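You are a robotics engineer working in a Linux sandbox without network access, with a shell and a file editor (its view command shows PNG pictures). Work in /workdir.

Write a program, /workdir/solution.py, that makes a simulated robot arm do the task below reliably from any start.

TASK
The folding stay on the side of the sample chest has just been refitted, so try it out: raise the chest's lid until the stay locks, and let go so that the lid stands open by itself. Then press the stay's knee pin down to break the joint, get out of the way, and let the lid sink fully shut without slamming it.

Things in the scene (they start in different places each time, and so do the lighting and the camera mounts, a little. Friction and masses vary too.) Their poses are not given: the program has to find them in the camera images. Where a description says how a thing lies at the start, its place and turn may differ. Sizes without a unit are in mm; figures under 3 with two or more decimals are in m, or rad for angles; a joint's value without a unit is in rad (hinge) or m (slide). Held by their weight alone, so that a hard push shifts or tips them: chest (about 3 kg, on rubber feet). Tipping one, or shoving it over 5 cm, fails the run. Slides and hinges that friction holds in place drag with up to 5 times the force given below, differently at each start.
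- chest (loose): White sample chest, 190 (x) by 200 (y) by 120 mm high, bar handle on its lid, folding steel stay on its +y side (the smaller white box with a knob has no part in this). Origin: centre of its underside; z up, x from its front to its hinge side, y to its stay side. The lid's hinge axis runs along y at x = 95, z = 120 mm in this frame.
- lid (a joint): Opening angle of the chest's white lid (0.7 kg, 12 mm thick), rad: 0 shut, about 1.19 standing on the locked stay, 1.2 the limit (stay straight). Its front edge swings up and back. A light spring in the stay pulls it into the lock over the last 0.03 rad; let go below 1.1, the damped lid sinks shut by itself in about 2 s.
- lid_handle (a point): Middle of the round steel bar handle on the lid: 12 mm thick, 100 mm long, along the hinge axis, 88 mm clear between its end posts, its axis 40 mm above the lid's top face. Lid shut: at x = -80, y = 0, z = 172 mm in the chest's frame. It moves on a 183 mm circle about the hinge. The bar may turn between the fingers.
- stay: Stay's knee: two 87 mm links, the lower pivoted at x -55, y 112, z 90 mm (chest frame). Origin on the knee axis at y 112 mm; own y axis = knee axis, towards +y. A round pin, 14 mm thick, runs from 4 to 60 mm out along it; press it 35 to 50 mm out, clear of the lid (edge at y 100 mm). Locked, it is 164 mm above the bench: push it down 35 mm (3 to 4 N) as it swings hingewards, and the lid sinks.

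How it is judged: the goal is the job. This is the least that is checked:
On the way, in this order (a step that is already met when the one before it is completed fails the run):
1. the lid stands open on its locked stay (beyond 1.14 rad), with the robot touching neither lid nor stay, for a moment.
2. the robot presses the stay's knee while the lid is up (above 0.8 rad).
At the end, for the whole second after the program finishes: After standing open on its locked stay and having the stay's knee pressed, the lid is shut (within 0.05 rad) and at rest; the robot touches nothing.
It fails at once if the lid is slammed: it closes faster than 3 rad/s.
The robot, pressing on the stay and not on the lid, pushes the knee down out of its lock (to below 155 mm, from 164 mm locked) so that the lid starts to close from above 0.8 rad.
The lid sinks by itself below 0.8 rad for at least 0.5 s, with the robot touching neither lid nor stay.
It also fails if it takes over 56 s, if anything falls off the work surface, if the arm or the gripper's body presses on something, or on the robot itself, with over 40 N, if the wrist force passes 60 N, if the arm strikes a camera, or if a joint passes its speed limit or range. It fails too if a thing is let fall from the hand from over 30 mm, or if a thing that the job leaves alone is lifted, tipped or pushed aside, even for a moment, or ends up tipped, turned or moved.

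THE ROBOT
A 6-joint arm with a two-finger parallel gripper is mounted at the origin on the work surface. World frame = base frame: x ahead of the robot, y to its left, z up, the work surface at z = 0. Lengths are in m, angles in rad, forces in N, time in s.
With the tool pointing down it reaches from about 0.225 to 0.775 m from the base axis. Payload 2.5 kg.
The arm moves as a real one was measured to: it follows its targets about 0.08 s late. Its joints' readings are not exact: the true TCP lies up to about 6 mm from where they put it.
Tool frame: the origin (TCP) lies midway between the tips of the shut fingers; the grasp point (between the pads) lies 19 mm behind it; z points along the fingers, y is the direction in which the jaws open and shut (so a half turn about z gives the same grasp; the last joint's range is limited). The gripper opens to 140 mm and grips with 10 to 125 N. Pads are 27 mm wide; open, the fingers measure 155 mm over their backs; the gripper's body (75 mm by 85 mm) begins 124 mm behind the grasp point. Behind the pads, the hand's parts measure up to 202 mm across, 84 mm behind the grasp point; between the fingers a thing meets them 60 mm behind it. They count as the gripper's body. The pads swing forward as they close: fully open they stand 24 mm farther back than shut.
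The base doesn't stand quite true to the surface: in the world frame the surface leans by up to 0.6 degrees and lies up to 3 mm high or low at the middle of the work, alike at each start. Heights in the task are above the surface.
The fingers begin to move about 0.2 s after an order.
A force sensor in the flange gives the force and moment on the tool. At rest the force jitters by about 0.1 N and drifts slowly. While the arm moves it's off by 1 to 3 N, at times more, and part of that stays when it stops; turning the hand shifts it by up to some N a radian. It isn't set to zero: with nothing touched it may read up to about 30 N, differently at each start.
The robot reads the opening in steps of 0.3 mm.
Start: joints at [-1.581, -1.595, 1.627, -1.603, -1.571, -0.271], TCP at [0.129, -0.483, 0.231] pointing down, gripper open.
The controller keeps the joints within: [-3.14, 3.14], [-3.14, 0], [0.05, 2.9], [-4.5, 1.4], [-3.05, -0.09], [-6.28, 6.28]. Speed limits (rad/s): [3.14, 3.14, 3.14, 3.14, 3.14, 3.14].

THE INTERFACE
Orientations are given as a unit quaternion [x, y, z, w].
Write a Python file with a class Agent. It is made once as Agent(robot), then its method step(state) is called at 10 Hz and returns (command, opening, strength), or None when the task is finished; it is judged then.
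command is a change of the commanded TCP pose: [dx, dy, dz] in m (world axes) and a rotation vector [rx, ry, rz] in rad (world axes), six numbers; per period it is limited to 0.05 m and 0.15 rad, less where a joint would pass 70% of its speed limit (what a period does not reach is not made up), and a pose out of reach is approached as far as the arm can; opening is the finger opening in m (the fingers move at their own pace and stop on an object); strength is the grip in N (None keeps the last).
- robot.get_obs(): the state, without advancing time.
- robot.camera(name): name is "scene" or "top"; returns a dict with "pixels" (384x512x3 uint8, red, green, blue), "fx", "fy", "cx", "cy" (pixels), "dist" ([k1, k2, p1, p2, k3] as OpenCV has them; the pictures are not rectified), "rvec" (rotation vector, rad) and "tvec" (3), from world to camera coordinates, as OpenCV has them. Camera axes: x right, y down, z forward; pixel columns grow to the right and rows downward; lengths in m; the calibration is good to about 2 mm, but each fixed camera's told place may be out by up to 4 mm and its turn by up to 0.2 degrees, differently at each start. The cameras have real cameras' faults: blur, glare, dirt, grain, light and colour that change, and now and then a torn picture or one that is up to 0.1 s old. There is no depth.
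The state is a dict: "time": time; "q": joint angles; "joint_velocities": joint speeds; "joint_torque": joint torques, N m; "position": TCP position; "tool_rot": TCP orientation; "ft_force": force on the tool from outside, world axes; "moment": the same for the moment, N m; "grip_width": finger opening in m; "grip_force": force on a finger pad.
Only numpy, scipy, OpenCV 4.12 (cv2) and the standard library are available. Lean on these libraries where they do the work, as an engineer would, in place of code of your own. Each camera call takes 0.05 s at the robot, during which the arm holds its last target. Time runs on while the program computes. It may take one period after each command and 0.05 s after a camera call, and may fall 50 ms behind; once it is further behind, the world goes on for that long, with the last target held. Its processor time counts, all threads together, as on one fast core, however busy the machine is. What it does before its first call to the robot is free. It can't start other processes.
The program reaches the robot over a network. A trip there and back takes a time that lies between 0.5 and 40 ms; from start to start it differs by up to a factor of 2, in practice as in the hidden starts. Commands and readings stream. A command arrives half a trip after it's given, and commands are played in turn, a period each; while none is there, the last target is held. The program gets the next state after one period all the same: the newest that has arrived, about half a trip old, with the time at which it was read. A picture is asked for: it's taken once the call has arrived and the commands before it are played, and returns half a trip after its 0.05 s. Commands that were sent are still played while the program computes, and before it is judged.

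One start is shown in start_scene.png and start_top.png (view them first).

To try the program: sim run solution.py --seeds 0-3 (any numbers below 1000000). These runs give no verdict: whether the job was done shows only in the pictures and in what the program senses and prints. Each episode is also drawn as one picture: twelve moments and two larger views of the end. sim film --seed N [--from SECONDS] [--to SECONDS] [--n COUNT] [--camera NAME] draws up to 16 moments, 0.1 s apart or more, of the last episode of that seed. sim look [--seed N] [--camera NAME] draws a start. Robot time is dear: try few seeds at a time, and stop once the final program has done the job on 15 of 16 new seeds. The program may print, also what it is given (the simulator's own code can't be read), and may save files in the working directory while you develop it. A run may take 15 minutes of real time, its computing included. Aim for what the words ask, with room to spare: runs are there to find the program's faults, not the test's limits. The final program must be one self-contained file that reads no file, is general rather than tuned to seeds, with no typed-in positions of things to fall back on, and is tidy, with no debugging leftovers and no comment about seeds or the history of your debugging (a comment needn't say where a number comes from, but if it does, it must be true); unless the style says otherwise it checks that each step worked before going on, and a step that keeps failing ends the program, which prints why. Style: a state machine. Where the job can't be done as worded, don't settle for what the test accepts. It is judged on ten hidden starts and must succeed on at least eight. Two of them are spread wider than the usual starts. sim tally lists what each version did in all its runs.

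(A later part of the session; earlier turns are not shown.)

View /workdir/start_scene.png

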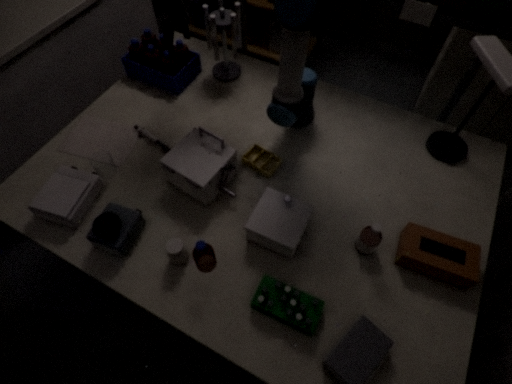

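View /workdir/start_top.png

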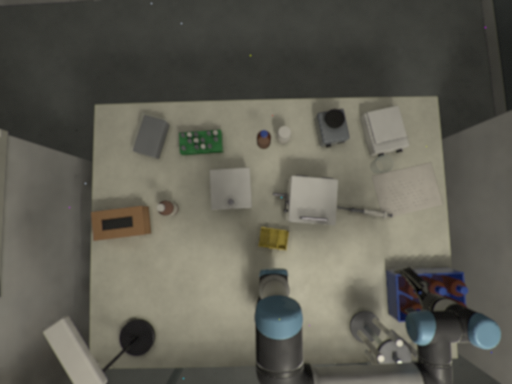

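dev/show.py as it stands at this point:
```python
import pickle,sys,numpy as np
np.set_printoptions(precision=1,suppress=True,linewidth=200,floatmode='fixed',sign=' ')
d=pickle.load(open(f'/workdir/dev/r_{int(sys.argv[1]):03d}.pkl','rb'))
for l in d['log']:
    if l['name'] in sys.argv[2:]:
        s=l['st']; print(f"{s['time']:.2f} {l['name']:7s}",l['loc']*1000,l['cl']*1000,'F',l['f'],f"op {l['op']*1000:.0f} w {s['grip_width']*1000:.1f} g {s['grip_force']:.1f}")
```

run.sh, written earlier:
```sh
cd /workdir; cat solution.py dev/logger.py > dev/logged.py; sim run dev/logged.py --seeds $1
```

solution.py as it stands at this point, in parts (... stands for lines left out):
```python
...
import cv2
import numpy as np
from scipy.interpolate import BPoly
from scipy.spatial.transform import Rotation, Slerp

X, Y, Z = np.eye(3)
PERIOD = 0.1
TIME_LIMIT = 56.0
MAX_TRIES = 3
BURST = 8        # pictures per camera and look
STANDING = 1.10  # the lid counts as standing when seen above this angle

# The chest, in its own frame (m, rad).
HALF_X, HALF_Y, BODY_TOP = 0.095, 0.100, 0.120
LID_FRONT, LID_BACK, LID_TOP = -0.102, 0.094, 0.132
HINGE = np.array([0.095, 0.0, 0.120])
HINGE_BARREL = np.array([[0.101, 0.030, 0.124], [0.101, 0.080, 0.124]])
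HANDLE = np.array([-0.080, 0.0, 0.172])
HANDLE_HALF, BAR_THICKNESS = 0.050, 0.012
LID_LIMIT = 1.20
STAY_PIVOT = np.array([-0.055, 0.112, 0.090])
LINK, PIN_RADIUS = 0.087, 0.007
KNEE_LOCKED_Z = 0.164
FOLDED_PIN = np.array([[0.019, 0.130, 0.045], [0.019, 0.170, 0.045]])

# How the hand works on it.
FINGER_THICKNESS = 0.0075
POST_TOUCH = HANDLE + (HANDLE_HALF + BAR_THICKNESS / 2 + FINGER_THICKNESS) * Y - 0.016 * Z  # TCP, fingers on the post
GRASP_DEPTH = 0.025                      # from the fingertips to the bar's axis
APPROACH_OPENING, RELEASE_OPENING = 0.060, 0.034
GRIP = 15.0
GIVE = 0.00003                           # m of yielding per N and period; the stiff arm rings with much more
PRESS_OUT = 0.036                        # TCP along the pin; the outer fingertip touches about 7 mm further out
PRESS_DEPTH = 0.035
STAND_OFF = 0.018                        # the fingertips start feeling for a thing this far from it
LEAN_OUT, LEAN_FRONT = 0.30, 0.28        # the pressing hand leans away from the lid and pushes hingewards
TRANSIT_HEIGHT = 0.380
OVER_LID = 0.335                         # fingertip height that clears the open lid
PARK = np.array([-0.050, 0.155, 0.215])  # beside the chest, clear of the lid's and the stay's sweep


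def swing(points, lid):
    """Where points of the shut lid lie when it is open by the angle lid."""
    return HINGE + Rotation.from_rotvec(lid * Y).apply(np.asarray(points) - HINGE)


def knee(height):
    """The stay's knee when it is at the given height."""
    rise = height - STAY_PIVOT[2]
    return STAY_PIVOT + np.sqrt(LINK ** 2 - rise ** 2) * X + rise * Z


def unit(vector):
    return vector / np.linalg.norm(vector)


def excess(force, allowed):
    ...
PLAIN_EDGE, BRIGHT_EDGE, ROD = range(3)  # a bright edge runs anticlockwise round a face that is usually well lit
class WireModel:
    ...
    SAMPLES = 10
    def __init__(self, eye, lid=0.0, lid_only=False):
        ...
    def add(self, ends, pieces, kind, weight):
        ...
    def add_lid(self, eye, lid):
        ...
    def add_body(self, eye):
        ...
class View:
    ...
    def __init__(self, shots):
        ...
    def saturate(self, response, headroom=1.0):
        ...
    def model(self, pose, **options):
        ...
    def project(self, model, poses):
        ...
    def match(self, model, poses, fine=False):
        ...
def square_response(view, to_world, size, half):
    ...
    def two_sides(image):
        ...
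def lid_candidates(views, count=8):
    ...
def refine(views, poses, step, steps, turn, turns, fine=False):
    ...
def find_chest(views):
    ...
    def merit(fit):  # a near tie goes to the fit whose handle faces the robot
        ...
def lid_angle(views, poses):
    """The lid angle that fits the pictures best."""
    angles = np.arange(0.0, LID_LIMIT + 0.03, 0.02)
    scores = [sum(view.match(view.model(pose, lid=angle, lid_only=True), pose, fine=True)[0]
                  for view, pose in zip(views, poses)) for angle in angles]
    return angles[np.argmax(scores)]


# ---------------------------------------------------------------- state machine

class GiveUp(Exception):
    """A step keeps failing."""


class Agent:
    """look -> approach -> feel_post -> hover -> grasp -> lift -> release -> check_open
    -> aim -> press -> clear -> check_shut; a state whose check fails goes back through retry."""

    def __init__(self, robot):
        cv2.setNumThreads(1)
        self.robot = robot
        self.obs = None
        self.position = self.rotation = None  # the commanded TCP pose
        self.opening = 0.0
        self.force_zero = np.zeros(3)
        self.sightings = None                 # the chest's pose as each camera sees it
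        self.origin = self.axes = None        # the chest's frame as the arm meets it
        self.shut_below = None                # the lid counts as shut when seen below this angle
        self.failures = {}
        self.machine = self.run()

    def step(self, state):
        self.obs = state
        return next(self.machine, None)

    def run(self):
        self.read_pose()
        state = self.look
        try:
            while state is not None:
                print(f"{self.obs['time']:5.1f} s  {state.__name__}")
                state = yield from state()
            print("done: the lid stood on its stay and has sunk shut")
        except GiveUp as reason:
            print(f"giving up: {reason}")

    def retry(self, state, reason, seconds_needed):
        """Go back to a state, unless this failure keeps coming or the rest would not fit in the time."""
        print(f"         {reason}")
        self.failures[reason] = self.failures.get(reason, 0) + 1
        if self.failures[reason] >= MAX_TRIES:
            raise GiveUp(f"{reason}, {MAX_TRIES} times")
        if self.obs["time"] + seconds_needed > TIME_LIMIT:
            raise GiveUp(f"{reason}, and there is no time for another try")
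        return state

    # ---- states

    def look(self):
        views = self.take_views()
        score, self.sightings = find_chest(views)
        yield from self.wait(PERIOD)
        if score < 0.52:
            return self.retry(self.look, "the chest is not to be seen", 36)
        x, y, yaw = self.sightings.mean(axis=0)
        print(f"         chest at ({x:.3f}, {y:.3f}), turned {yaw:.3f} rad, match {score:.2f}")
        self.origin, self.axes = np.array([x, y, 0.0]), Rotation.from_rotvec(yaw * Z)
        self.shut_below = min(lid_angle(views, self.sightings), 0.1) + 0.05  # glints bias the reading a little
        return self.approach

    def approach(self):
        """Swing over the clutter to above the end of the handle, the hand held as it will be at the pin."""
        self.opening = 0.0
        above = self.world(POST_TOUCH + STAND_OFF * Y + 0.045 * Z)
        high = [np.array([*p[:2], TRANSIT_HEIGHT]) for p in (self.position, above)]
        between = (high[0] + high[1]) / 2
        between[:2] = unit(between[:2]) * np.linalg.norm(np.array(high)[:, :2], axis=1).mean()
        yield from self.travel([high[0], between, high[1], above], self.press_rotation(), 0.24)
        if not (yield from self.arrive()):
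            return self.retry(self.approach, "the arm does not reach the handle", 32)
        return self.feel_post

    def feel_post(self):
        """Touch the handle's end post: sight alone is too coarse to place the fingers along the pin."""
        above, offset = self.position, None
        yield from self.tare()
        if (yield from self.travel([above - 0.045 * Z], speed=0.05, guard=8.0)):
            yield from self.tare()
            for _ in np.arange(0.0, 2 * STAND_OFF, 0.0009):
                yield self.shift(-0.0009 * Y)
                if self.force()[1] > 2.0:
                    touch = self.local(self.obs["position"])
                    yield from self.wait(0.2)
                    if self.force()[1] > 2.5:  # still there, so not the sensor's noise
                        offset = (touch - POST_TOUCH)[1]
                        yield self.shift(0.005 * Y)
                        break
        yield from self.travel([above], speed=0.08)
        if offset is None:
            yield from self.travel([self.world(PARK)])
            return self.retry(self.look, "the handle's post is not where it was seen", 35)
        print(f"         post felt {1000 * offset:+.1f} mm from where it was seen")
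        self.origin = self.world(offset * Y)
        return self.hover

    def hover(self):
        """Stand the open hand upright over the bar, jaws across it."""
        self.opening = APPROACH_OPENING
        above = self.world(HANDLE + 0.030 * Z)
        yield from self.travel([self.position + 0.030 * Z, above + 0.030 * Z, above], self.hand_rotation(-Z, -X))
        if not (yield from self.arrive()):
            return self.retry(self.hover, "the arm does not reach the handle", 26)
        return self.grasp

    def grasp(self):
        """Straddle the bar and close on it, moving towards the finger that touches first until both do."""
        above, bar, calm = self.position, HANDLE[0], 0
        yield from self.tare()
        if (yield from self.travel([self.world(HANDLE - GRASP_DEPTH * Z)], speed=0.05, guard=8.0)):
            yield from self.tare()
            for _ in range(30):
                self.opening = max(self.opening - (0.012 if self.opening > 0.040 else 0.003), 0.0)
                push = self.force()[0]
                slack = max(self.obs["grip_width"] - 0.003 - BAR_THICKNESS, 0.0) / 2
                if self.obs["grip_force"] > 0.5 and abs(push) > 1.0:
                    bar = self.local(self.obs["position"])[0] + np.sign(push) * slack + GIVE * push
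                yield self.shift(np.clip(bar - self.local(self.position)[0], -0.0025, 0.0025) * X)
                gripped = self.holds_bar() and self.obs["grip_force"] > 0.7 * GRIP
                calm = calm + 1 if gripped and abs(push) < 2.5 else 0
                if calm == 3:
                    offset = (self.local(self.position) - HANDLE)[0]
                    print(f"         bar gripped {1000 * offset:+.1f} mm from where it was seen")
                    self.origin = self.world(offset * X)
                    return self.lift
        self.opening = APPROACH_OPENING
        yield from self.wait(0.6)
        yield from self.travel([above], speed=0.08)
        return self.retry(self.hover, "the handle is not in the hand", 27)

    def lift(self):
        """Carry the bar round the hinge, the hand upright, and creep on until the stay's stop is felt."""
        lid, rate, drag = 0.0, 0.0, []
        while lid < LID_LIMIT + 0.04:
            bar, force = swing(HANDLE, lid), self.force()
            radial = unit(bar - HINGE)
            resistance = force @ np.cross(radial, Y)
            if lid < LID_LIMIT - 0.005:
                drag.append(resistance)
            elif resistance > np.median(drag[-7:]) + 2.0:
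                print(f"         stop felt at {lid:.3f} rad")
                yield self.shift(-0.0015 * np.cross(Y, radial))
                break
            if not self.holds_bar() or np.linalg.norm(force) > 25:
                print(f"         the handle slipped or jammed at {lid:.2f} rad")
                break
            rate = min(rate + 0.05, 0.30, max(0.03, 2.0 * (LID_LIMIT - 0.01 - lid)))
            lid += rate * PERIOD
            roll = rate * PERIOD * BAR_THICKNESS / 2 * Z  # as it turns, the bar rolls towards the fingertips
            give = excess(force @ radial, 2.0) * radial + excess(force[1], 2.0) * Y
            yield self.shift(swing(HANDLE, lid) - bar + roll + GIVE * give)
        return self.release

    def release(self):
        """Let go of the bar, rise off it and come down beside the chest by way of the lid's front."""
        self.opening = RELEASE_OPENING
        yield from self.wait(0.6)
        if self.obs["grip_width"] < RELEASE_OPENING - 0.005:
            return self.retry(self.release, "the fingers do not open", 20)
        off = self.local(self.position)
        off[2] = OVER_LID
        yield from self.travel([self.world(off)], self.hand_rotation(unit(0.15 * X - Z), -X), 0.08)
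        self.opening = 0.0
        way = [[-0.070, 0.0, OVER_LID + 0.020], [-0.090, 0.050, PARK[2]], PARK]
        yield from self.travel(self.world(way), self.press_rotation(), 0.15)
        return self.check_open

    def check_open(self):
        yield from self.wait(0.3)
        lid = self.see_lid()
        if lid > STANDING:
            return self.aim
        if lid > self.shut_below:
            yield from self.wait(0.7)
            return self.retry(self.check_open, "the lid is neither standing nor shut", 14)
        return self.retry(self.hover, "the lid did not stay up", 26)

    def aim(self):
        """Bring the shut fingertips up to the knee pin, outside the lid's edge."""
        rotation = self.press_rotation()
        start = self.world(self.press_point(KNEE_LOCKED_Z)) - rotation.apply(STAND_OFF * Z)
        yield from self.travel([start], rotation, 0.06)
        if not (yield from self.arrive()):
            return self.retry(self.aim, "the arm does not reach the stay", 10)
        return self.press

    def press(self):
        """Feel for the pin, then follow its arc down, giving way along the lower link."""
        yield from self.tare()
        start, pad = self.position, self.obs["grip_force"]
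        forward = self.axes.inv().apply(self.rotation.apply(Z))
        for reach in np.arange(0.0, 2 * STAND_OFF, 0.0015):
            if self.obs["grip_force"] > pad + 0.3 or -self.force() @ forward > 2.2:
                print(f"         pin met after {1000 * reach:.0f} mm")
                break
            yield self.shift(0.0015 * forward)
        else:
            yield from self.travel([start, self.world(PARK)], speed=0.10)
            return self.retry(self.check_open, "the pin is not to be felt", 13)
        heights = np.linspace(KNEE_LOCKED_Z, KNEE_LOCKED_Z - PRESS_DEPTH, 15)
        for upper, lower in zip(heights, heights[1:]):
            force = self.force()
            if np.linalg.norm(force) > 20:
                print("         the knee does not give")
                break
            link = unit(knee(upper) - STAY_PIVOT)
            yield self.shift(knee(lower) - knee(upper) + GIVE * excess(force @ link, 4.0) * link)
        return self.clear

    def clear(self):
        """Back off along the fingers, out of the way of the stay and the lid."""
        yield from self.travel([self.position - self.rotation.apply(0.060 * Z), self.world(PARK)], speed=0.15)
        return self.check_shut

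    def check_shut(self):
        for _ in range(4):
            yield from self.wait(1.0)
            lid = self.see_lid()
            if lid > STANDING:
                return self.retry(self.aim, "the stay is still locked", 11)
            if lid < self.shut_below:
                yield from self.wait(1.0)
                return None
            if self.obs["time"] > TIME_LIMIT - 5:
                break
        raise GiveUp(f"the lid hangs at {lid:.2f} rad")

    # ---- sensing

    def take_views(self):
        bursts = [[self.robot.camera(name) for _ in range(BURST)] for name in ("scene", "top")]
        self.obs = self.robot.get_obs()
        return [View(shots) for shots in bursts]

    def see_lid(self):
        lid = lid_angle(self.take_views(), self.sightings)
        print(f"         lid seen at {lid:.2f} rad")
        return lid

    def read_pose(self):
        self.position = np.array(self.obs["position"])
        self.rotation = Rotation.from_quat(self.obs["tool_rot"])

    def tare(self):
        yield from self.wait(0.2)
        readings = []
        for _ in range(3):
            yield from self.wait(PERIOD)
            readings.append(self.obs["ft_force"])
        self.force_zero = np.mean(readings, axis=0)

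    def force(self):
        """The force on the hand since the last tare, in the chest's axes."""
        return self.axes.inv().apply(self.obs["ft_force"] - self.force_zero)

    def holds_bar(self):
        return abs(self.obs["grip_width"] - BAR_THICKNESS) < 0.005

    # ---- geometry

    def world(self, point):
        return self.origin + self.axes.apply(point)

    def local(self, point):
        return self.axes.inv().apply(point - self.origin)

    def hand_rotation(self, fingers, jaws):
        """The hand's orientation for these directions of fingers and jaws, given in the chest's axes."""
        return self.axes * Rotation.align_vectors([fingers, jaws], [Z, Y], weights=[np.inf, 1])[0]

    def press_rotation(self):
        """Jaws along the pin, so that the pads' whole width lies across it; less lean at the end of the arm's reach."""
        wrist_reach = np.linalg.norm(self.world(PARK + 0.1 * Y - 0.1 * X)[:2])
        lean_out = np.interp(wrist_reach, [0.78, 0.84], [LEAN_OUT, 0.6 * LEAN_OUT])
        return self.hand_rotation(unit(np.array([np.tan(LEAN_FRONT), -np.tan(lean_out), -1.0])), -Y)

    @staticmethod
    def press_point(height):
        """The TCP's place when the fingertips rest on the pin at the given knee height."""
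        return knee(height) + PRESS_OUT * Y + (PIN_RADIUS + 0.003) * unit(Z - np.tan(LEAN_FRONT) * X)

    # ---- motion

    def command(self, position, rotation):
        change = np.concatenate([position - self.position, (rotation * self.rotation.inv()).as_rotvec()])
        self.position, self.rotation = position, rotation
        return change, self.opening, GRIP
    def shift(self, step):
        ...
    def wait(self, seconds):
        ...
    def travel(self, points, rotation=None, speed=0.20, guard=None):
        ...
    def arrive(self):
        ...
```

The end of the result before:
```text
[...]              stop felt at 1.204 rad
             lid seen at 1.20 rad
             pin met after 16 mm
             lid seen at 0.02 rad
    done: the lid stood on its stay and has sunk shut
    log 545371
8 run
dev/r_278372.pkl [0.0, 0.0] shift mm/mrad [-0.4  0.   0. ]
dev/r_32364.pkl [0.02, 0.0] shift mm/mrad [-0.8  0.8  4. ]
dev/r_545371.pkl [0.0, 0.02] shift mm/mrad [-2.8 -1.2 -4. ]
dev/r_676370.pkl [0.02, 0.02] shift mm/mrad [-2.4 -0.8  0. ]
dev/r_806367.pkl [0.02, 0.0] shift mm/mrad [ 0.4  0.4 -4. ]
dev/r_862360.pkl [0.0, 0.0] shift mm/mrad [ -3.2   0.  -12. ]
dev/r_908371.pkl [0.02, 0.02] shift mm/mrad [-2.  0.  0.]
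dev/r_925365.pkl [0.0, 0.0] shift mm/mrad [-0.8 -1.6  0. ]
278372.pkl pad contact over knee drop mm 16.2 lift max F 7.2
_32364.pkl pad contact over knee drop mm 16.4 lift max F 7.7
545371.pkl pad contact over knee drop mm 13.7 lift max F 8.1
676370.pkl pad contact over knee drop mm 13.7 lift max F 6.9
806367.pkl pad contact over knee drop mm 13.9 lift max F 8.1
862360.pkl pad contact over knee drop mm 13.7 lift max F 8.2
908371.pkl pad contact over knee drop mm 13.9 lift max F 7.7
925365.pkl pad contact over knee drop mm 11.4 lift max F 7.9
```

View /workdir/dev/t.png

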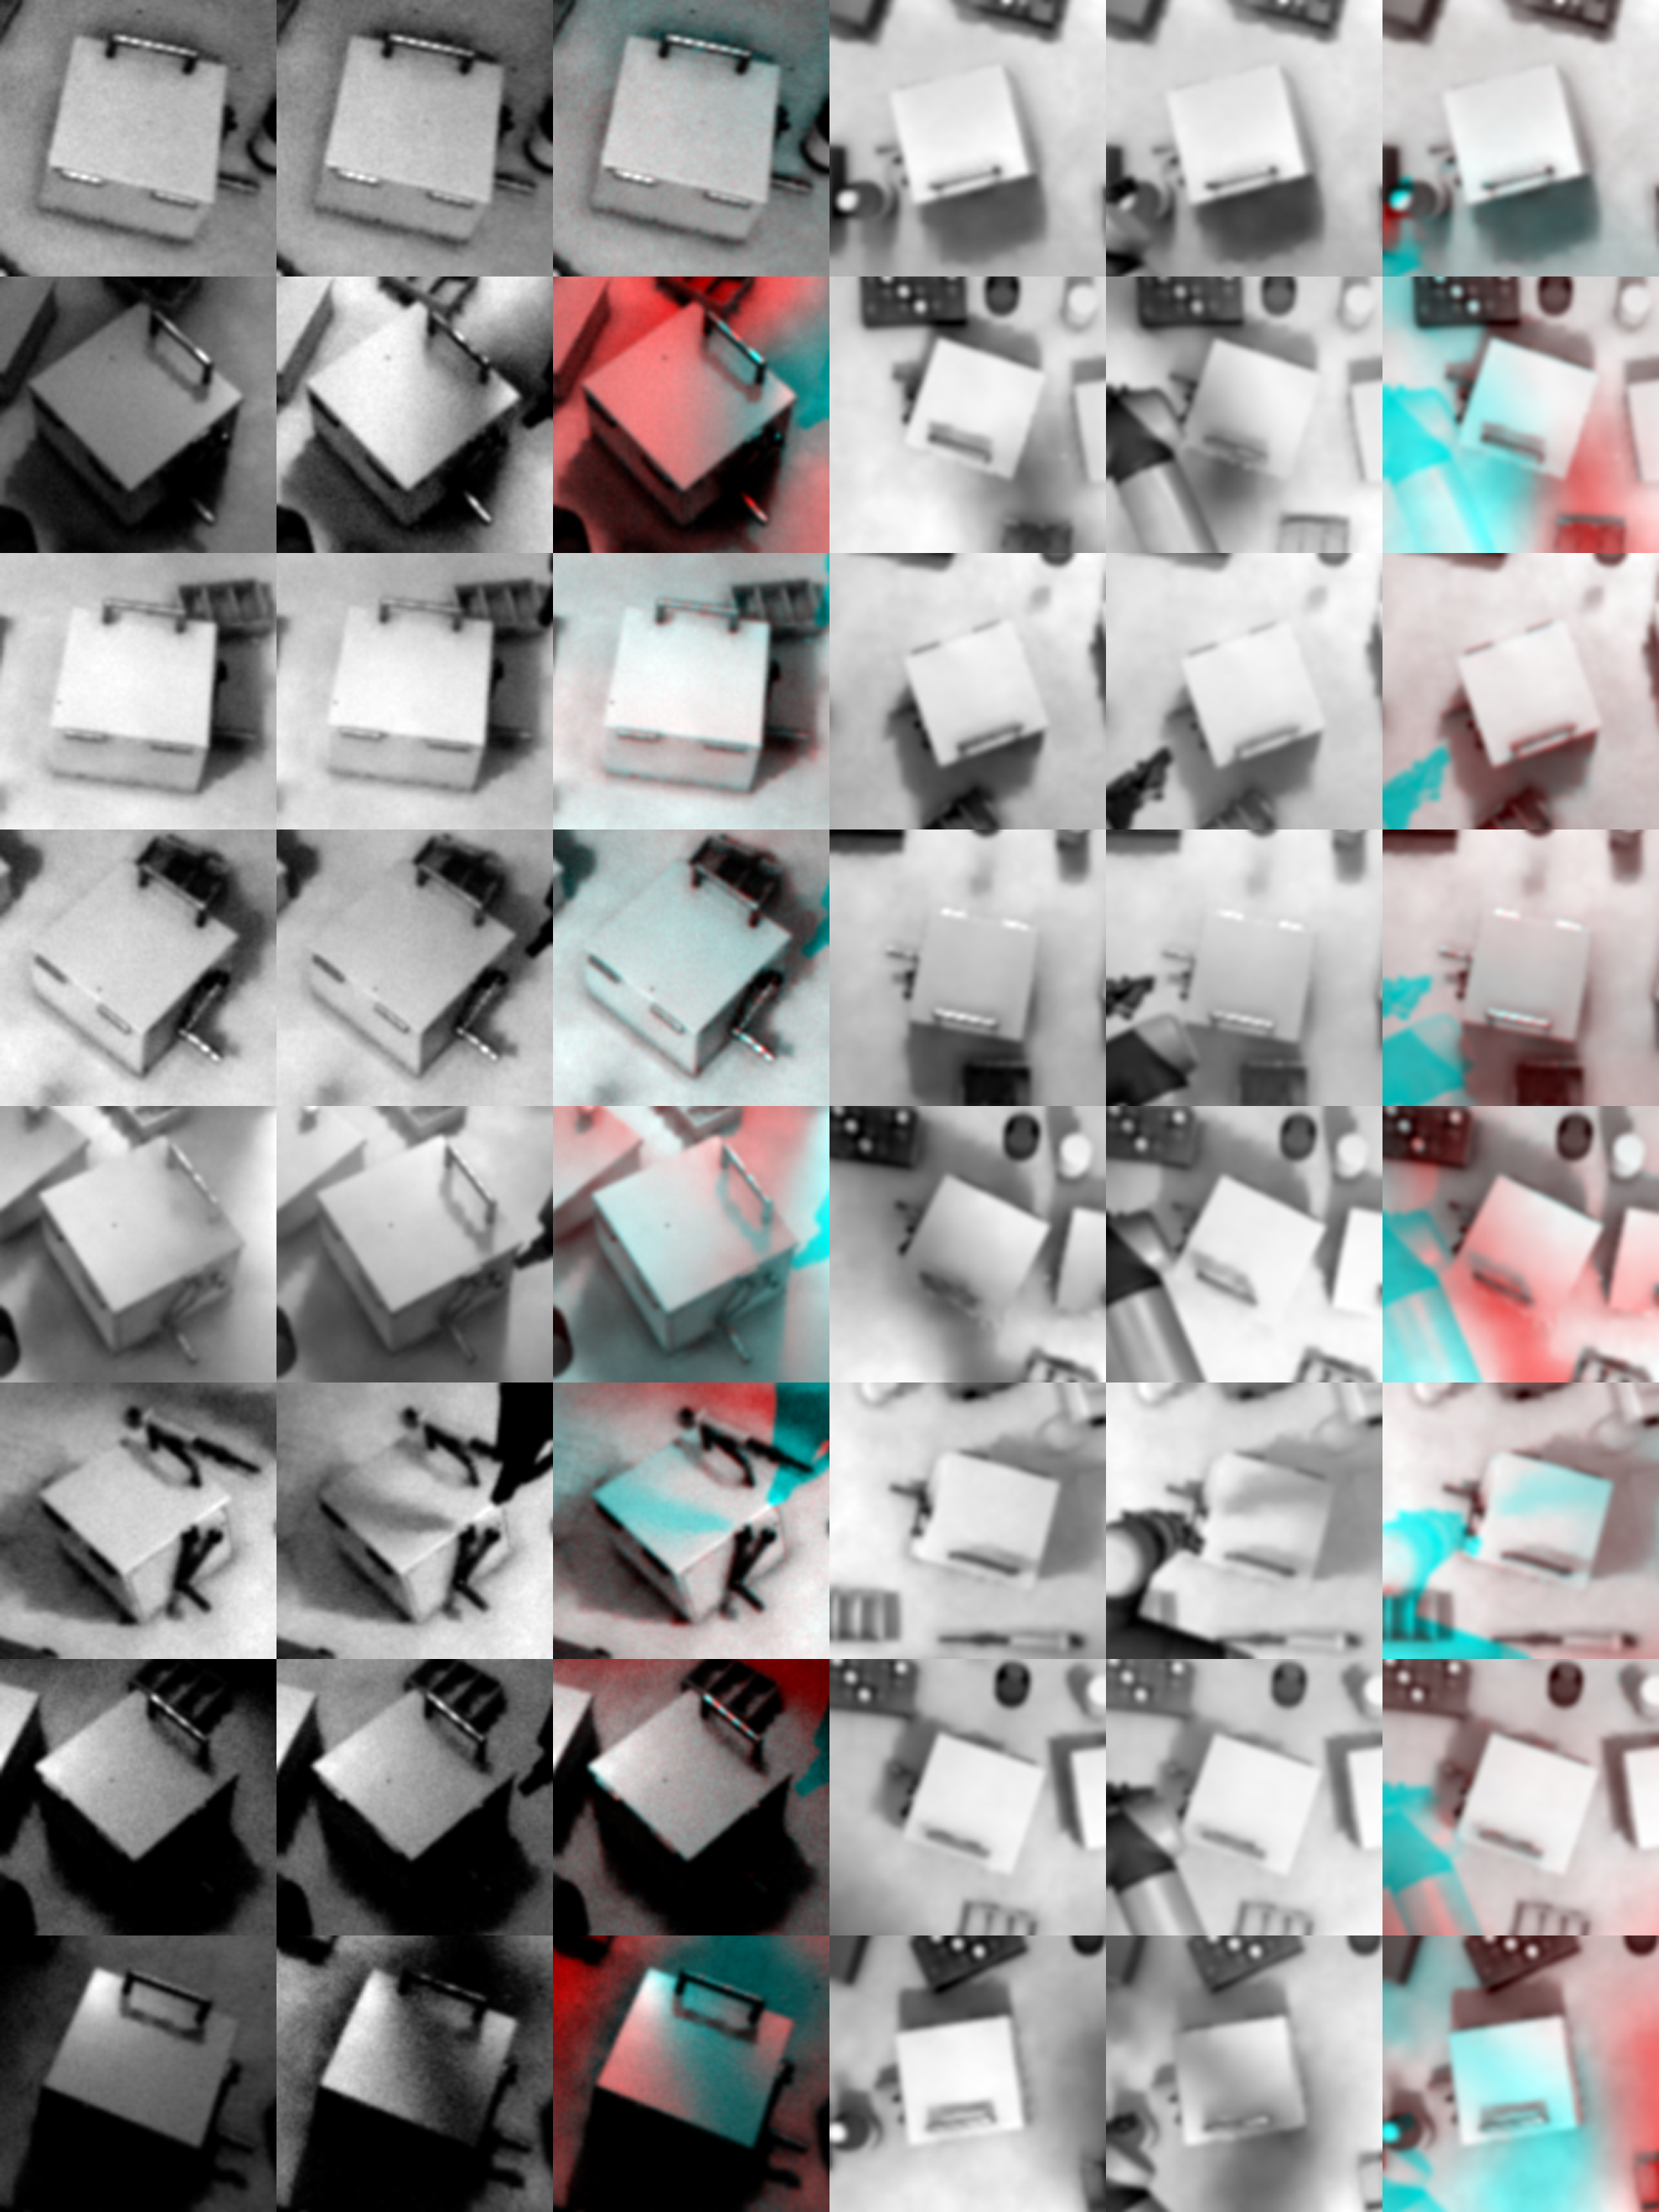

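```bash
cd /workdir; python3 - <<'E'
s=open('solution.py').read()
def rep(a,b):
    global s
    assert a in s,a
    s=s.replace(a,b)
rep('''def knee(height):
    """The stay's knee when it is at the given height."""
    rise = height - STAY_PIVOT[2]
    return STAY_PIVOT + np.sqrt(LINK ** 2 - rise ** 2) * X + rise * Z
''','''def knee(angle):
    """The stay's knee when the lower link stands at this angle to the bench."""
    return STAY_PIVOT + LINK * (np.cos(angle) * X + np.sin(angle) * Z)
''')
rep("KNEE_LOCKED_Z = 0.164\n","KNEE_HEIGHT, KNEE_STROKE = 0.164, 0.035\nLINK_LOCKED, LINK_PRESSED = np.arcsin((KNEE_HEIGHT - np.array([0.0, KNEE_STROKE]) - STAY_PIVOT[2]) / LINK)\n")
rep("PRESS_DEPTH = 0.035\n","")
rep('''    @staticmethod
    def press_point(height):
        """The TCP's place when the fingertips rest on the pin at the given knee height."""
        return knee(height) + PRESS_OUT * Y + (PIN_RADIUS + 0.003) * unit(Z - np.tan(LEAN_FRONT) * X)

''','')
rep("        start = self.world(self.press_point(KNEE_LOCKED_Z)) - rotation","        touch = knee(LINK_LOCKED) + PRESS_OUT * Y + (PIN_RADIUS + 0.003) * unit(Z - np.tan(LEAN_FRONT) * X)\n        start = self.world(touch) - rotation")
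rep('''        heights = np.linspace(KNEE_LOCKED_Z, KNEE_LOCKED_Z - PRESS_DEPTH, 15)
        for upper, lower in zip(heights, heights[1:]):''','''        angles = np.linspace(LINK_LOCKED, LINK_PRESSED, 8)  # brisk enough to keep up with the sinking lid
        for upper, lower in zip(angles, angles[1:]):''')
rep("STANDING = 1.10  # the lid counts as standing when seen above this angle","MIN_MATCH = 0.48\nSTANDING = 1.0   # a lid that is not locked has sunk below this angle by the time it is looked at")
rep("score < 0.52","score < MIN_MATCH")
open('solution.py','w').write(s)
E
mv dev/r_*.pkl dev/old/; md5sum solution.py; bash dev/run.sh 300-301 | grep -vE "^ +[0-9.]+ s  |drawn|printed"; for f in dev/r_*.pkl; do k=${f#dev/r_}; python3 dev/show.py ${k%.pkl} press clear | tail -19 | head -15; done
```

```text
a22f3c24d4dcded7dce0d5b5ed1b36ae  solution.py
seed 300: ran (36.04 s, 1.15 s of it while the program computed)
  peaks (forces smoothed over 0.04 s; joint_speed as a share of its limit): {'wrist_N': 12.44, 'joint_speed': 0.43}
             chest at (0.525, -0.082), turned -0.250 rad, match 0.78
             post felt +0.3 mm from where it was seen
             bar gripped +0.9 mm from where it was seen
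             stop felt at 1.204 rad
             lid seen at 1.18 rad
             pin met after 16 mm
             lid seen at 0.00 rad
    done: the lid stood on its stay and has sunk shut
    log 824347
seed 301: ran (35.84 s, 1.19 s of it while the program computed)
  peaks (forces smoothed over 0.04 s; joint_speed as a share of its limit): {'wrist_N': 13.91, 'joint_speed': 0.39}
             chest at (0.535, -0.300), turned 0.325 rad, match 0.60
             post felt -2.4 mm from where it was seen
             bar gripped -1.5 mm from where it was seen
             stop felt at 1.210 rad
             lid seen at 1.20 rad
             pin met after 15 mm
             lid seen at 0.00 rad
    done: the lid stood on its stay and has sunk shut
    log 951345
2 run
29.54 press   [-14.4 150.5 181.9] [-13.6 149.7 179.1] F [ 0.6  0.1  0.5] op 0 w 0.0 g 0.0
29.64 press   [-14.0 150.1 180.5] [-13.2 149.3 177.8] F [ 1.3  0.1 -0.4] op 0 w 0.0 g 0.0
29.74 press   [-13.6 149.7 179.2] [-12.8 148.9 176.4] F [ 0.9  0.4  0.4] op 0 w 0.0 g 0.0
29.84 press   [-13.2 149.3 177.8] [-12.4 148.4 175.0] F [-0.4  0.7  0.4] op 0 w 0.0 g 0.0
29.94 press   [-12.8 148.9 176.4] [ -6.7 148.4 171.2] F [ 0.1  0.8  2.0] op 0 w 0.0 g 0.8
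30.04 press   [-11.4 148.7 175.0] [ -1.4 148.4 166.9] F [-1.0  1.8  3.6] op 0 w 0.0 g 1.1
30.14 press   [ -6.6 148.7 171.4] [   3.7  148.4  162.2] F [ 0.1  1.6  1.0] op 0 w 0.0 g 0.6
30.24 press   [ -1.4 148.5 166.9] [   8.3  148.4  157.1] F [-1.4 -0.8  0.0] op 0 w 0.0 g 0.3
30.34 press   [   3.6  148.4  162.2] [  12.5  148.4  151.7] F [ 0.3  0.4  0.5] op 0 w -0.0 g 0.4
30.44 press   [   8.2  148.4  157.1] [  16.3  148.4  146.0] F [ 0.0  0.7  2.1] op 0 w -0.0 g 0.5
30.54 press   [  12.4  148.4  151.7] [  19.6  148.4  140.0] F [-1.6 -0.0  2.4] op 0 w -0.0 g 0.9
30.64 clear   [  16.1  148.4  146.0] [  18.3  149.7  144.1] F [-3.9 -1.2  1.7] op 0 w -0.0 g 1.4
30.74 clear   [  18.5  148.5  141.3] [  14.1  152.8  155.4] F [ 0.7 -0.6 -1.3] op 0 w -0.0 g 0.1
30.84 clear   [  17.6  149.8  144.8] [   6.2  156.4  170.7] F [ 1.3 -0.7 -0.8] op 0 w -0.0 g 0.0
30.94 clear   [  13.5  152.8  155.7] [ -5.7 158.6 186.4] F [ 1.0  0.1 -2.0] op 0 w -0.0 g 0.0
29.32 press   [-14.8 151.0 183.3] [-14.0 150.1 180.5] F [ 0.9  0.4  1.0] op 0 w 0.0 g 0.0
29.43 press   [-14.4 150.6 181.9] [-13.6 149.7 179.1] F [ 0.3  0.7 -0.2] op 0 w 0.0 g 0.0
29.52 press   [-14.0 150.1 180.5] [-13.2 149.3 177.8] F [ 0.7 -0.1 -0.5] op 0 w 0.0 g 0.0
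29.62 press   [-13.6 149.7 179.2] [-12.8 148.9 176.4] F [ 0.4 -0.3 -0.6] op 0 w 0.0 g 0.0
29.73 press   [-13.2 149.3 177.8] [ -7.1 148.9 172.5] F [ 0.6 -0.1  1.0] op 0 w 0.0 g 0.5
29.82 press   [-11.8 148.9 176.3] [ -1.7 148.9 168.3] F [-0.2  3.0  2.8] op 0 w 0.0 g 1.2
29.93 press   [ -7.0 148.9 172.7] [   3.3  148.9  163.6] F [-0.4  0.7  0.5] op 0 w 0.0 g 0.6
30.02 press   [ -1.9 148.8 168.3] [   7.9  148.9  158.5] F [-0.4 -0.4  0.7] op 0 w 0.0 g 0.3
30.12 press   [   3.2  148.8  163.6] [  12.1  148.9  153.1] F [-1.2 -0.7 -0.3] op 0 w -0.0 g 0.4
30.23 press   [   7.7  148.7  158.5] [  15.9  148.9  147.4] F [-0.4 -0.4  0.3] op 0 w -0.0 g 0.5
30.32 press   [  11.9  148.7  153.1] [  19.2  148.9  141.4] F [-1.1 -0.5  1.2] op 0 w -0.0 g 0.9
30.43 clear   [  15.6  148.7  147.4] [  17.9  150.1  145.5] F [-4.1 -1.1  1.4] op 0 w -0.0 g 1.4
30.52 clear   [  18.1  149.0  142.7] [  13.8  153.3  156.8] F [ 1.7 -0.0 -2.5] op 0 w -0.0 g 0.1
30.62 clear   [  17.3  150.6  146.2] [   5.8  156.7  172.0] F [ 1.5 -0.3 -2.4] op 0 w -0.0 g 0.0
30.73 clear   [  13.1  153.4  157.0] [ -6.0 158.9 187.4] F [ 0.9  0.4 -2.4] op 0 w -0.0 g 0.0
```

```bash
cd /workdir; sim run solution.py --seeds 302-308 | grep -vE "^ +[0-9.]+ s  |printed"
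```

```text
seed 302: ran (36.85 s, 1.08 s of it while the program computed)
  peaks (forces smoothed over 0.04 s; joint_speed as a share of its limit): {'wrist_N': 11.42, 'joint_speed': 0.35}
             chest at (0.509, -0.279), turned 0.057 rad, match 0.80
             post felt -5.9 mm from where it was seen
             bar gripped +0.9 mm from where it was seen
             stop felt at 1.207 rad
             lid seen at 1.20 rad
             pin met after 15 mm
             lid seen at 0.00 rad
    done: the lid stood on its stay and has sunk shut
seed 303: ran (37.03 s, 1.06 s of it while the program computed)
  peaks (forces smoothed over 0.04 s; joint_speed as a share of its limit): {'wrist_N': 6.79, 'joint_speed': 0.51}
             chest at (0.535, 0.256), turned 0.280 rad, match 0.74
             post felt +2.0 mm from where it was seen
             bar gripped +0.8 mm from where it was seen
             stop felt at 1.204 rad
             lid seen at 1.20 rad
             pin met after 16 mm
             lid seen at 0.02 rad
    done: the lid stood on its stay and has sunk shut
seed 304: ran (38.24 s, 1.08 s of it while the program computed)
  peaks (forces smoothed over 0.04 s; joint_speed as a share of its limit): {'wrist_N': 11.74, 'joint_speed': 0.52}
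             chest at (0.503, 0.303), turned -0.055 rad, match 0.69
             post felt +1.4 mm from where it was seen
             bar gripped +1.0 mm from where it was seen
             stop felt at 1.207 rad
             lid seen at 1.20 rad
             pin met after 18 mm
             lid seen at 0.00 rad
    done: the lid stood on its stay and has sunk shut
seed 305: ran (37.41 s, 0.95 s of it while the program computed)
  peaks (forces smoothed over 0.04 s; joint_speed as a share of its limit): {'wrist_N': 10.16, 'joint_speed': 0.41}
             chest at (0.512, -0.092), turned -0.014 rad, match 0.79
             post felt -4.9 mm from where it was seen
             bar gripped +2.5 mm from where it was seen
             stop felt at 1.207 rad
             lid seen at 1.20 rad
             pin met after 16 mm
             lid seen at 0.00 rad
    done: the lid stood on its stay and has sunk shut
seed 306: ran (37.41 s, 1.09 s of it while the program computed)
  peaks (forces smoothed over 0.04 s; joint_speed as a share of its limit): {'wrist_N': 12.72, 'joint_speed': 0.39}
             chest at (0.571, -0.093), turned 0.053 rad, match 0.74
             post felt -3.2 mm from where it was seen
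             bar gripped +0.9 mm from where it was seen
             stop felt at 1.207 rad
             lid seen at 1.20 rad
             pin met after 16 mm
             lid seen at 0.02 rad
    done: the lid stood on its stay and has sunk shut
seed 307: ran (38.13 s, 1.07 s of it while the program computed)
  peaks (forces smoothed over 0.04 s; joint_speed as a share of its limit): {'wrist_N': 12.81, 'joint_speed': 0.48}
             chest at (0.542, 0.135), turned 0.278 rad, match 0.76
             post felt -3.3 mm from where it was seen
             bar gripped +2.4 mm from where it was seen
             stop felt at 1.207 rad
             lid seen at 1.20 rad
             pin met after 18 mm
             lid seen at 0.00 rad
    done: the lid stood on its stay and has sunk shut
seed 308: ran (37.27 s, 1.0 s of it while the program computed)
  peaks (forces smoothed over 0.04 s; joint_speed as a share of its limit): {'wrist_N': 9.26, 'joint_speed': 0.5}
             chest at (0.540, 0.246), turned 0.143 rad, match 0.67
             post felt -0.5 mm from where it was seen
             bar gripped +1.1 mm from where it was seen
             stop felt at 1.204 rad
             lid seen at 1.20 rad
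             pin met after 16 mm
             lid seen at 0.00 rad
    done: the lid stood on its stay and has sunk shut
seed 302 drawn, picture: /workdir/pics/film_65_302.png
seed 303 drawn, picture: /workdir/pics/film_65_303.png
seed 304 drawn, picture: /workdir/pics/film_65_304.png
seed 305 drawn, picture: /workdir/pics/film_65_305.png
seed 306 drawn, picture: /workdir/pics/film_65_306.png
seed 307 drawn, picture: /workdir/pics/film_65_307.png
seed 308 drawn, picture: /workdir/pics/film_65_308.png
7 run
```

```bash
cd /workdir; sim run solution.py --seeds 309-315 | grep -vE "^ +[0-9.]+ s  |printed|drawn"; md5sum solution.py; sim tally; python3 - <<'E'
import cv2,glob,numpy as np
fs=[sorted(glob.glob(f'pics/film_*_{s}.png'))[-1] for s in range(300,316)]
out=[]
for f in fs:
    im=cv2.imread(f); t=[im[r*225+40:r*225+190,c*300+50:c*300+290] for r,c in((0,0),(2,0),(2,1),(2,3))]
    out.append(np.hstack(t))
cv2.imwrite('dev/t.png',np.vstack([np.hstack(out[i:i+2]) for i in range(0,16,2)]))
E
sed -n 1,65p solution.py
```

View /workdir/dev/t.png

```text
seed 309: ran (37.64 s, 1.08 s of it while the program computed)
  peaks (forces smoothed over 0.04 s; joint_speed as a share of its limit): {'wrist_N': 13.66, 'joint_speed': 0.52}
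             chest at (0.517, 0.241), turned 0.206 rad, match 0.70
             post felt +2.2 mm from where it was seen
             bar gripped -1.2 mm from where it was seen
             stop felt at 1.204 rad
             lid seen at 1.18 rad
             pin met after 16 mm
             lid seen at 0.00 rad
    done: the lid stood on its stay and has sunk shut
seed 310: ran (37.79 s, 1.23 s of it while the program computed)
  peaks (forces smoothed over 0.04 s; joint_speed as a share of its limit): {'wrist_N': 11.34, 'joint_speed': 0.56}
             chest at (0.486, 0.326), turned 0.546 rad, match 0.59
             post felt +3.2 mm from where it was seen
             bar gripped +3.5 mm from where it was seen
             stop felt at 1.204 rad
             lid seen at 1.18 rad
             pin met after 16 mm
             lid seen at 0.00 rad
    done: the lid stood on its stay and has sunk shut
seed 311: ran (37.72 s, 1.17 s of it while the program computed)
  peaks (forces smoothed over 0.04 s; joint_speed as a share of its limit): {'wrist_N': 10.76, 'joint_speed': 0.57}
             chest at (0.419, 0.267), turned -0.117 rad, match 0.74
             post felt +1.4 mm from where it was seen
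             bar gripped +1.3 mm from where it was seen
             stop felt at 1.207 rad
             lid seen at 1.22 rad
             pin met after 16 mm
             lid seen at 0.00 rad
    done: the lid stood on its stay and has sunk shut
seed 312: ran (36.81 s, 1.18 s of it while the program computed)
  peaks (forces smoothed over 0.04 s; joint_speed as a share of its limit): {'wrist_N': 10.93, 'joint_speed': 0.44}
             chest at (0.586, 0.153), turned -0.494 rad, match 0.63
             post felt +9.2 mm from where it was seen
             bar gripped +7.0 mm from where it was seen
             stop felt at 1.207 rad
             lid seen at 1.20 rad
             pin met after 18 mm
             lid seen at 0.00 rad
    done: the lid stood on its stay and has sunk shut
seed 313: ran (37.65 s, 1.06 s of it while the program computed)
  peaks (forces smoothed over 0.04 s; joint_speed as a share of its limit): {'wrist_N': 9.77, 'joint_speed': 0.5}
             chest at (0.487, 0.199), turned -0.278 rad, match 0.71
             post felt +0.5 mm from where it was seen
             bar gripped +1.1 mm from where it was seen
             stop felt at 1.207 rad
             lid seen at 1.20 rad
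             pin met after 18 mm
             lid seen at 0.00 rad
    done: the lid stood on its stay and has sunk shut
seed 314: ran (36.82 s, 1.02 s of it while the program computed)
  peaks (forces smoothed over 0.04 s; joint_speed as a share of its limit): {'wrist_N': 11.66, 'joint_speed': 0.32}
             chest at (0.515, -0.328), turned -0.262 rad, match 0.75
             post felt -4.8 mm from where it was seen
             bar gripped +2.4 mm from where it was seen
             stop felt at 1.207 rad
             lid seen at 1.20 rad
             pin met after 16 mm
             lid seen at 0.02 rad
    done: the lid stood on its stay and has sunk shut
seed 315: ran (37.3 s, 1.03 s of it while the program computed)
  peaks (forces smoothed over 0.04 s; joint_speed as a share of its limit): {'wrist_N': 10.84, 'joint_speed': 0.46}
             chest at (0.556, 0.143), turned -0.278 rad, match 0.70
             post felt +1.4 mm from where it was seen
             bar gripped +3.7 mm from where it was seen
             stop felt at 1.207 rad
             lid seen at 1.22 rad
             pin met after 18 mm
             lid seen at 0.00 rad
    done: the lid stood on its stay and has sunk shut
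7 run
a22f3c24d4dcded7dce0d5b5ed1b36ae  solution.py
version 1, dev/grab.py: 16 runs, on seeds 0-15; peak wrist force 0 N, highest fall 0 mm, largest shift of a thing to be left alone 0 mm
version 2, dev/logged.py: 1 runs, on seeds 0; peak wrist force 17 N, highest fall 0 mm, largest shift of a thing to be left alone 0 mm
version 3, dev/logged.py: 1 runs, on seeds 0; peak wrist force 13 N, highest fall 0 mm, largest shift of a thing to be left alone 0 mm
version 4, dev/logged.py: 2 runs, on seeds 4-5; peak wrist force 10 N, highest fall 0 mm, largest shift of a thing to be left alone 0 mm
version 5, dev/logged.py: 8 runs, on seeds 6-13; peak wrist force 14 N, highest fall 0 mm, largest shift of a thing to be left alone 0 mm
version 6, dev/probe.py: 4 runs, on seeds 1-4; peak wrist force 13 N, highest fall 0 mm, largest shift of a thing to be left alone 0 mm
version 7, dev/logged.py: 4 runs, on seeds 1-4; peak wrist force 12 N, highest fall 0 mm, largest shift of a thing to be left alone 0 mm
version 8, dev/logged.py: 8 runs, on seeds 100-107; peak wrist force 0 N, highest fall 0 mm, largest shift of a thing to be left alone 0 mm
version 9, dev/logged.py: 4 runs, on seeds 100-103; peak wrist force 12 N, highest fall 0 mm, largest shift of a thing to be left alone 0 mm
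version 10, dev/logged.py: 8 runs, on seeds 200-207; peak wrist force 14 N, highest fall 0 mm, largest shift of a thing to be left alone 0 mm
version 11, dev/logged.py: 2 runs, on seeds 300-301; peak wrist force 14 N, highest fall 0 mm, largest shift of a thing to be left alone 0 mm
version 12, solution.py as it stands: 14 runs, on seeds 302-315; peak wrist force 14 N, highest fall 0 mm, largest shift of a thing to be left alone 0 mm
"""Try out the sample chest's folding stay: raise the lid until it locks, break the knee, let the lid sink.

The chest is found by matching a wire model to both cameras' pictures. The motions are planned in
the chest's frame and corrected by force. Agent is a state machine: each state is a generator that
yields one command per period and returns the next state.
"""
import cv2
import numpy as np
from scipy.interpolate import BPoly
from scipy.spatial.transform import Rotation, Slerp

X, Y, Z = np.eye(3)
PERIOD = 0.1
TIME_LIMIT = 56.0
MAX_TRIES = 3
BURST = 8        # pictures per camera and look
MIN_MATCH = 0.48
STANDING = 1.0   # a lid that is not locked has sunk below this angle by the time it is looked at

# The chest, in its own frame (m, rad).
HALF_X, HALF_Y, BODY_TOP = 0.095, 0.100, 0.120
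LID_FRONT, LID_BACK, LID_TOP = -0.102, 0.094, 0.132
HINGE = np.array([0.095, 0.0, 0.120])
HINGE_BARREL = np.array([[0.101, 0.030, 0.124], [0.101, 0.080, 0.124]])
HANDLE = np.array([-0.080, 0.0, 0.172])
HANDLE_HALF, BAR_THICKNESS = 0.050, 0.012
LID_LIMIT = 1.20
STAY_PIVOT = np.array([-0.055, 0.112, 0.090])
LINK, PIN_RADIUS = 0.087, 0.007
KNEE_HEIGHT, KNEE_STROKE = 0.164, 0.035
LINK_LOCKED, LINK_PRESSED = np.arcsin((KNEE_HEIGHT - np.array([0.0, KNEE_STROKE]) - STAY_PIVOT[2]) / LINK)
FOLDED_PIN = np.array([[0.019, 0.130, 0.045], [0.019, 0.170, 0.045]])

# How the hand works on it.
FINGER_THICKNESS = 0.0075
POST_TOUCH = HANDLE + (HANDLE_HALF + BAR_THICKNESS / 2 + FINGER_THICKNESS) * Y - 0.016 * Z  # TCP, fingers on the post
GRASP_DEPTH = 0.025                      # from the fingertips to the bar's axis
APPROACH_OPENING, RELEASE_OPENING = 0.060, 0.034
GRIP = 15.0
GIVE = 0.00003                           # m of yielding per N and period; the stiff arm rings with much more
PRESS_OUT = 0.036                        # TCP along the pin; the outer fingertip touches about 7 mm further out
STAND_OFF = 0.018                        # the fingertips start feeling for a thing this far from it
LEAN_OUT, LEAN_FRONT = 0.30, 0.28        # the pressing hand leans away from the lid and pushes hingewards
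TRANSIT_HEIGHT = 0.380
OVER_LID = 0.335                         # fingertip height that clears the open lid
PARK = np.array([-0.050, 0.155, 0.215])  # beside the chest, clear of the lid's and the stay's sweep


def swing(points, lid):
    """Where points of the shut lid lie when it is open by the angle lid."""
    return HINGE + Rotation.from_rotvec(lid * Y).apply(np.asarray(points) - HINGE)


def knee(angle):
    """The stay's knee when the lower link stands at this angle to the bench."""
    return STAY_PIVOT + LINK * (np.cos(angle) * X + np.sin(angle) * Z)


def unit(vector):
    return vector / np.linalg.norm(vector)


def excess(force, allowed):
    """The part of a force that lies beyond plus or minus allowed."""
    return force - np.clip(force, -allowed, allowed)
```

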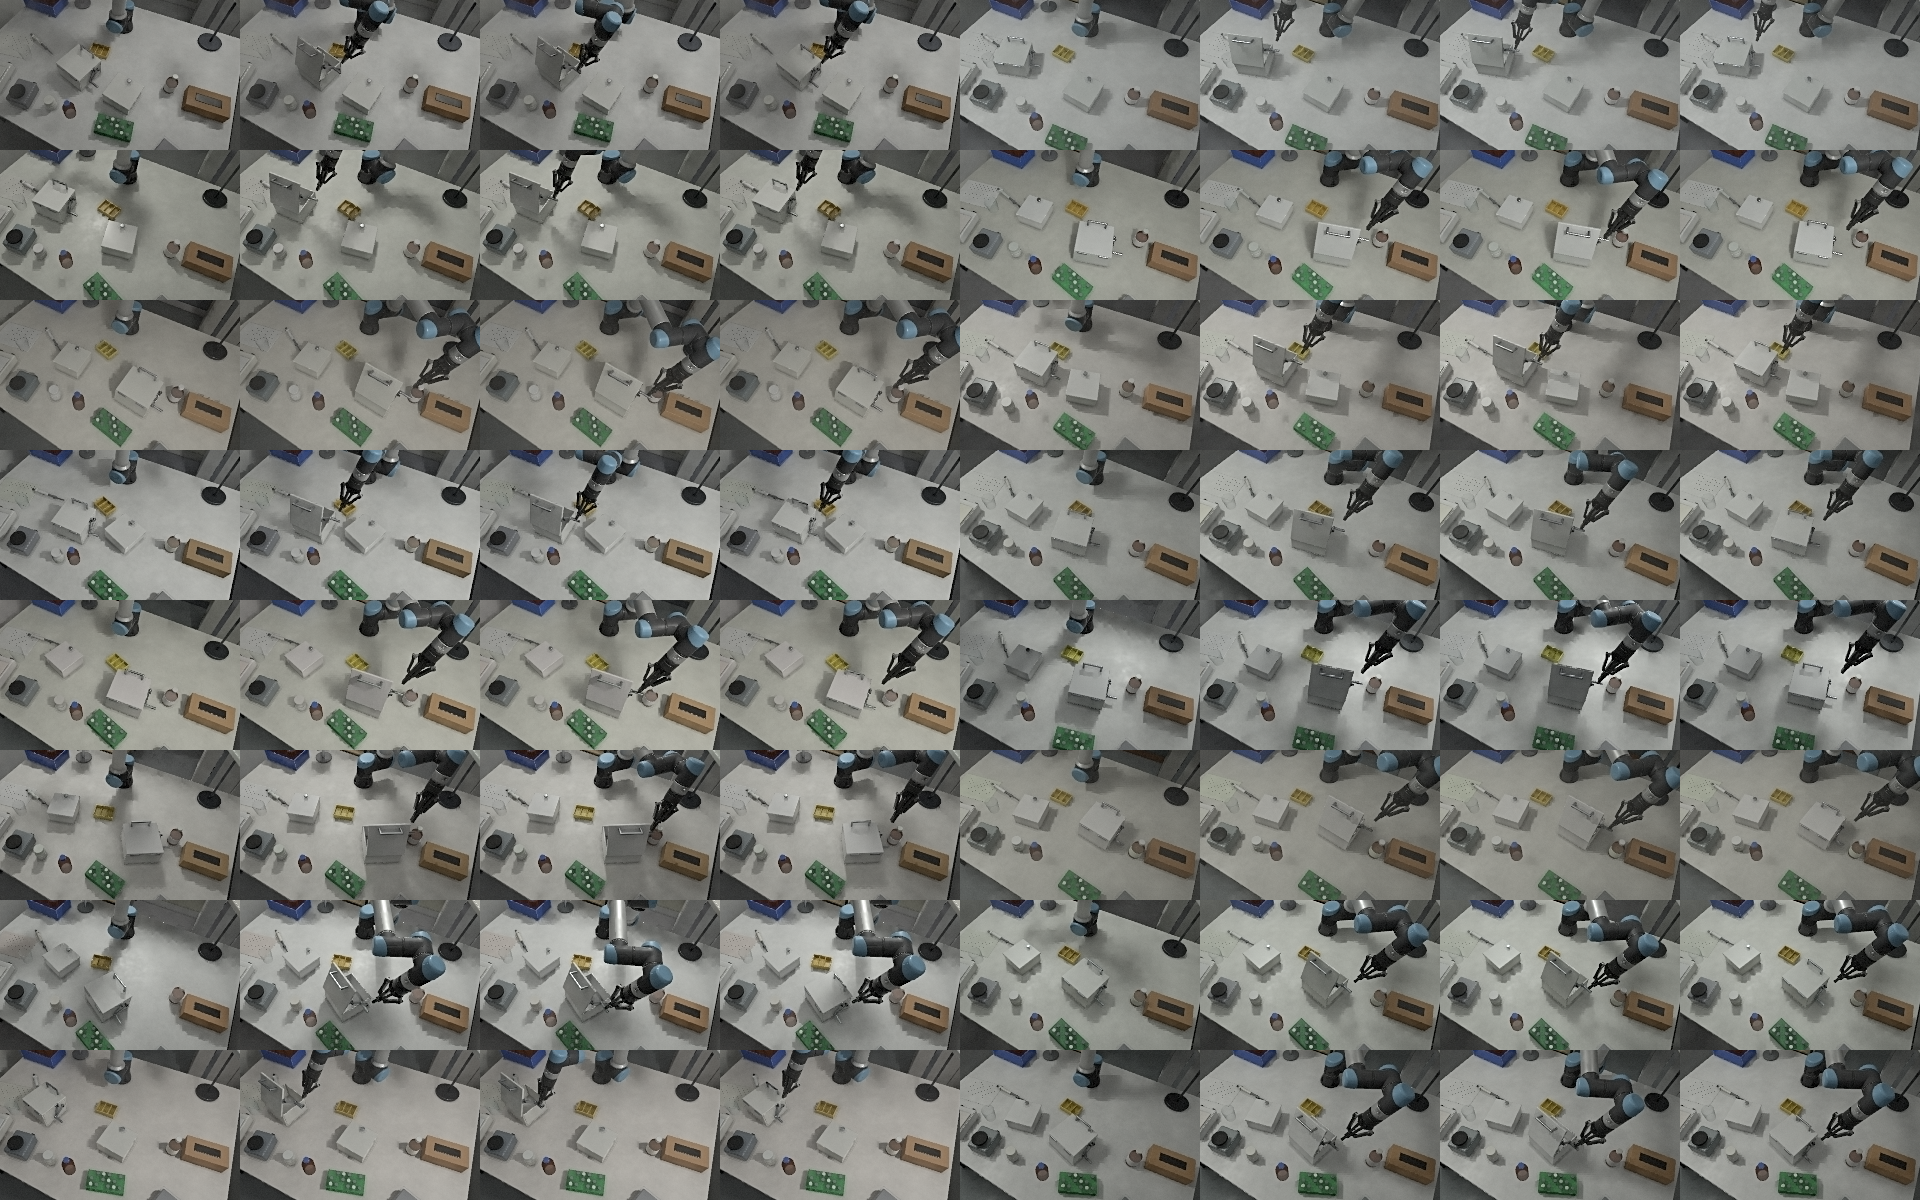

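```bash
cd /workdir; sim film --seed 300 --from 30.2 --to 33.2 --n 16; ls -t pics | head -1; cp pics/$(ls -t pics | head -1) dev/t.png
```

View /workdir/dev/t.png

```text
picture: /workdir/pics/part_2_300.png
part_2_300.png
```

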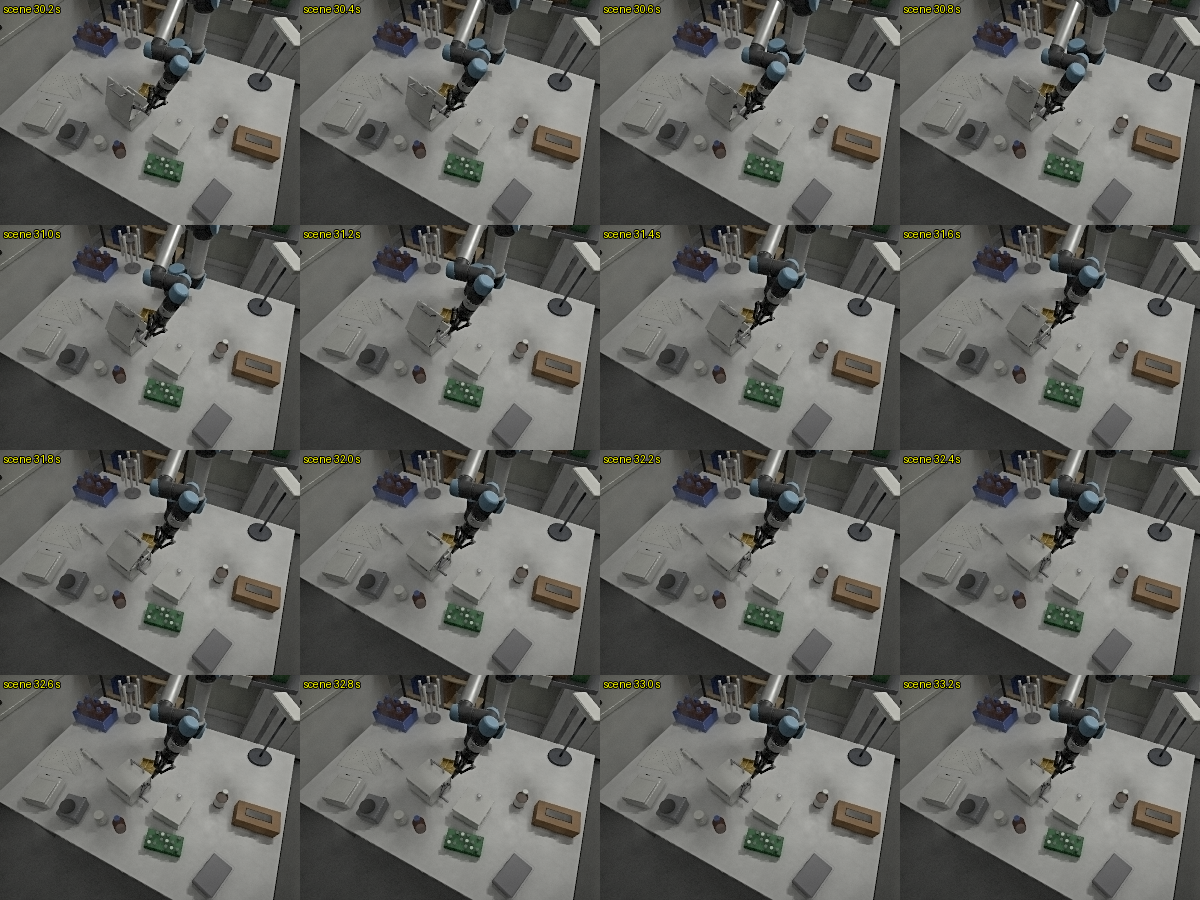

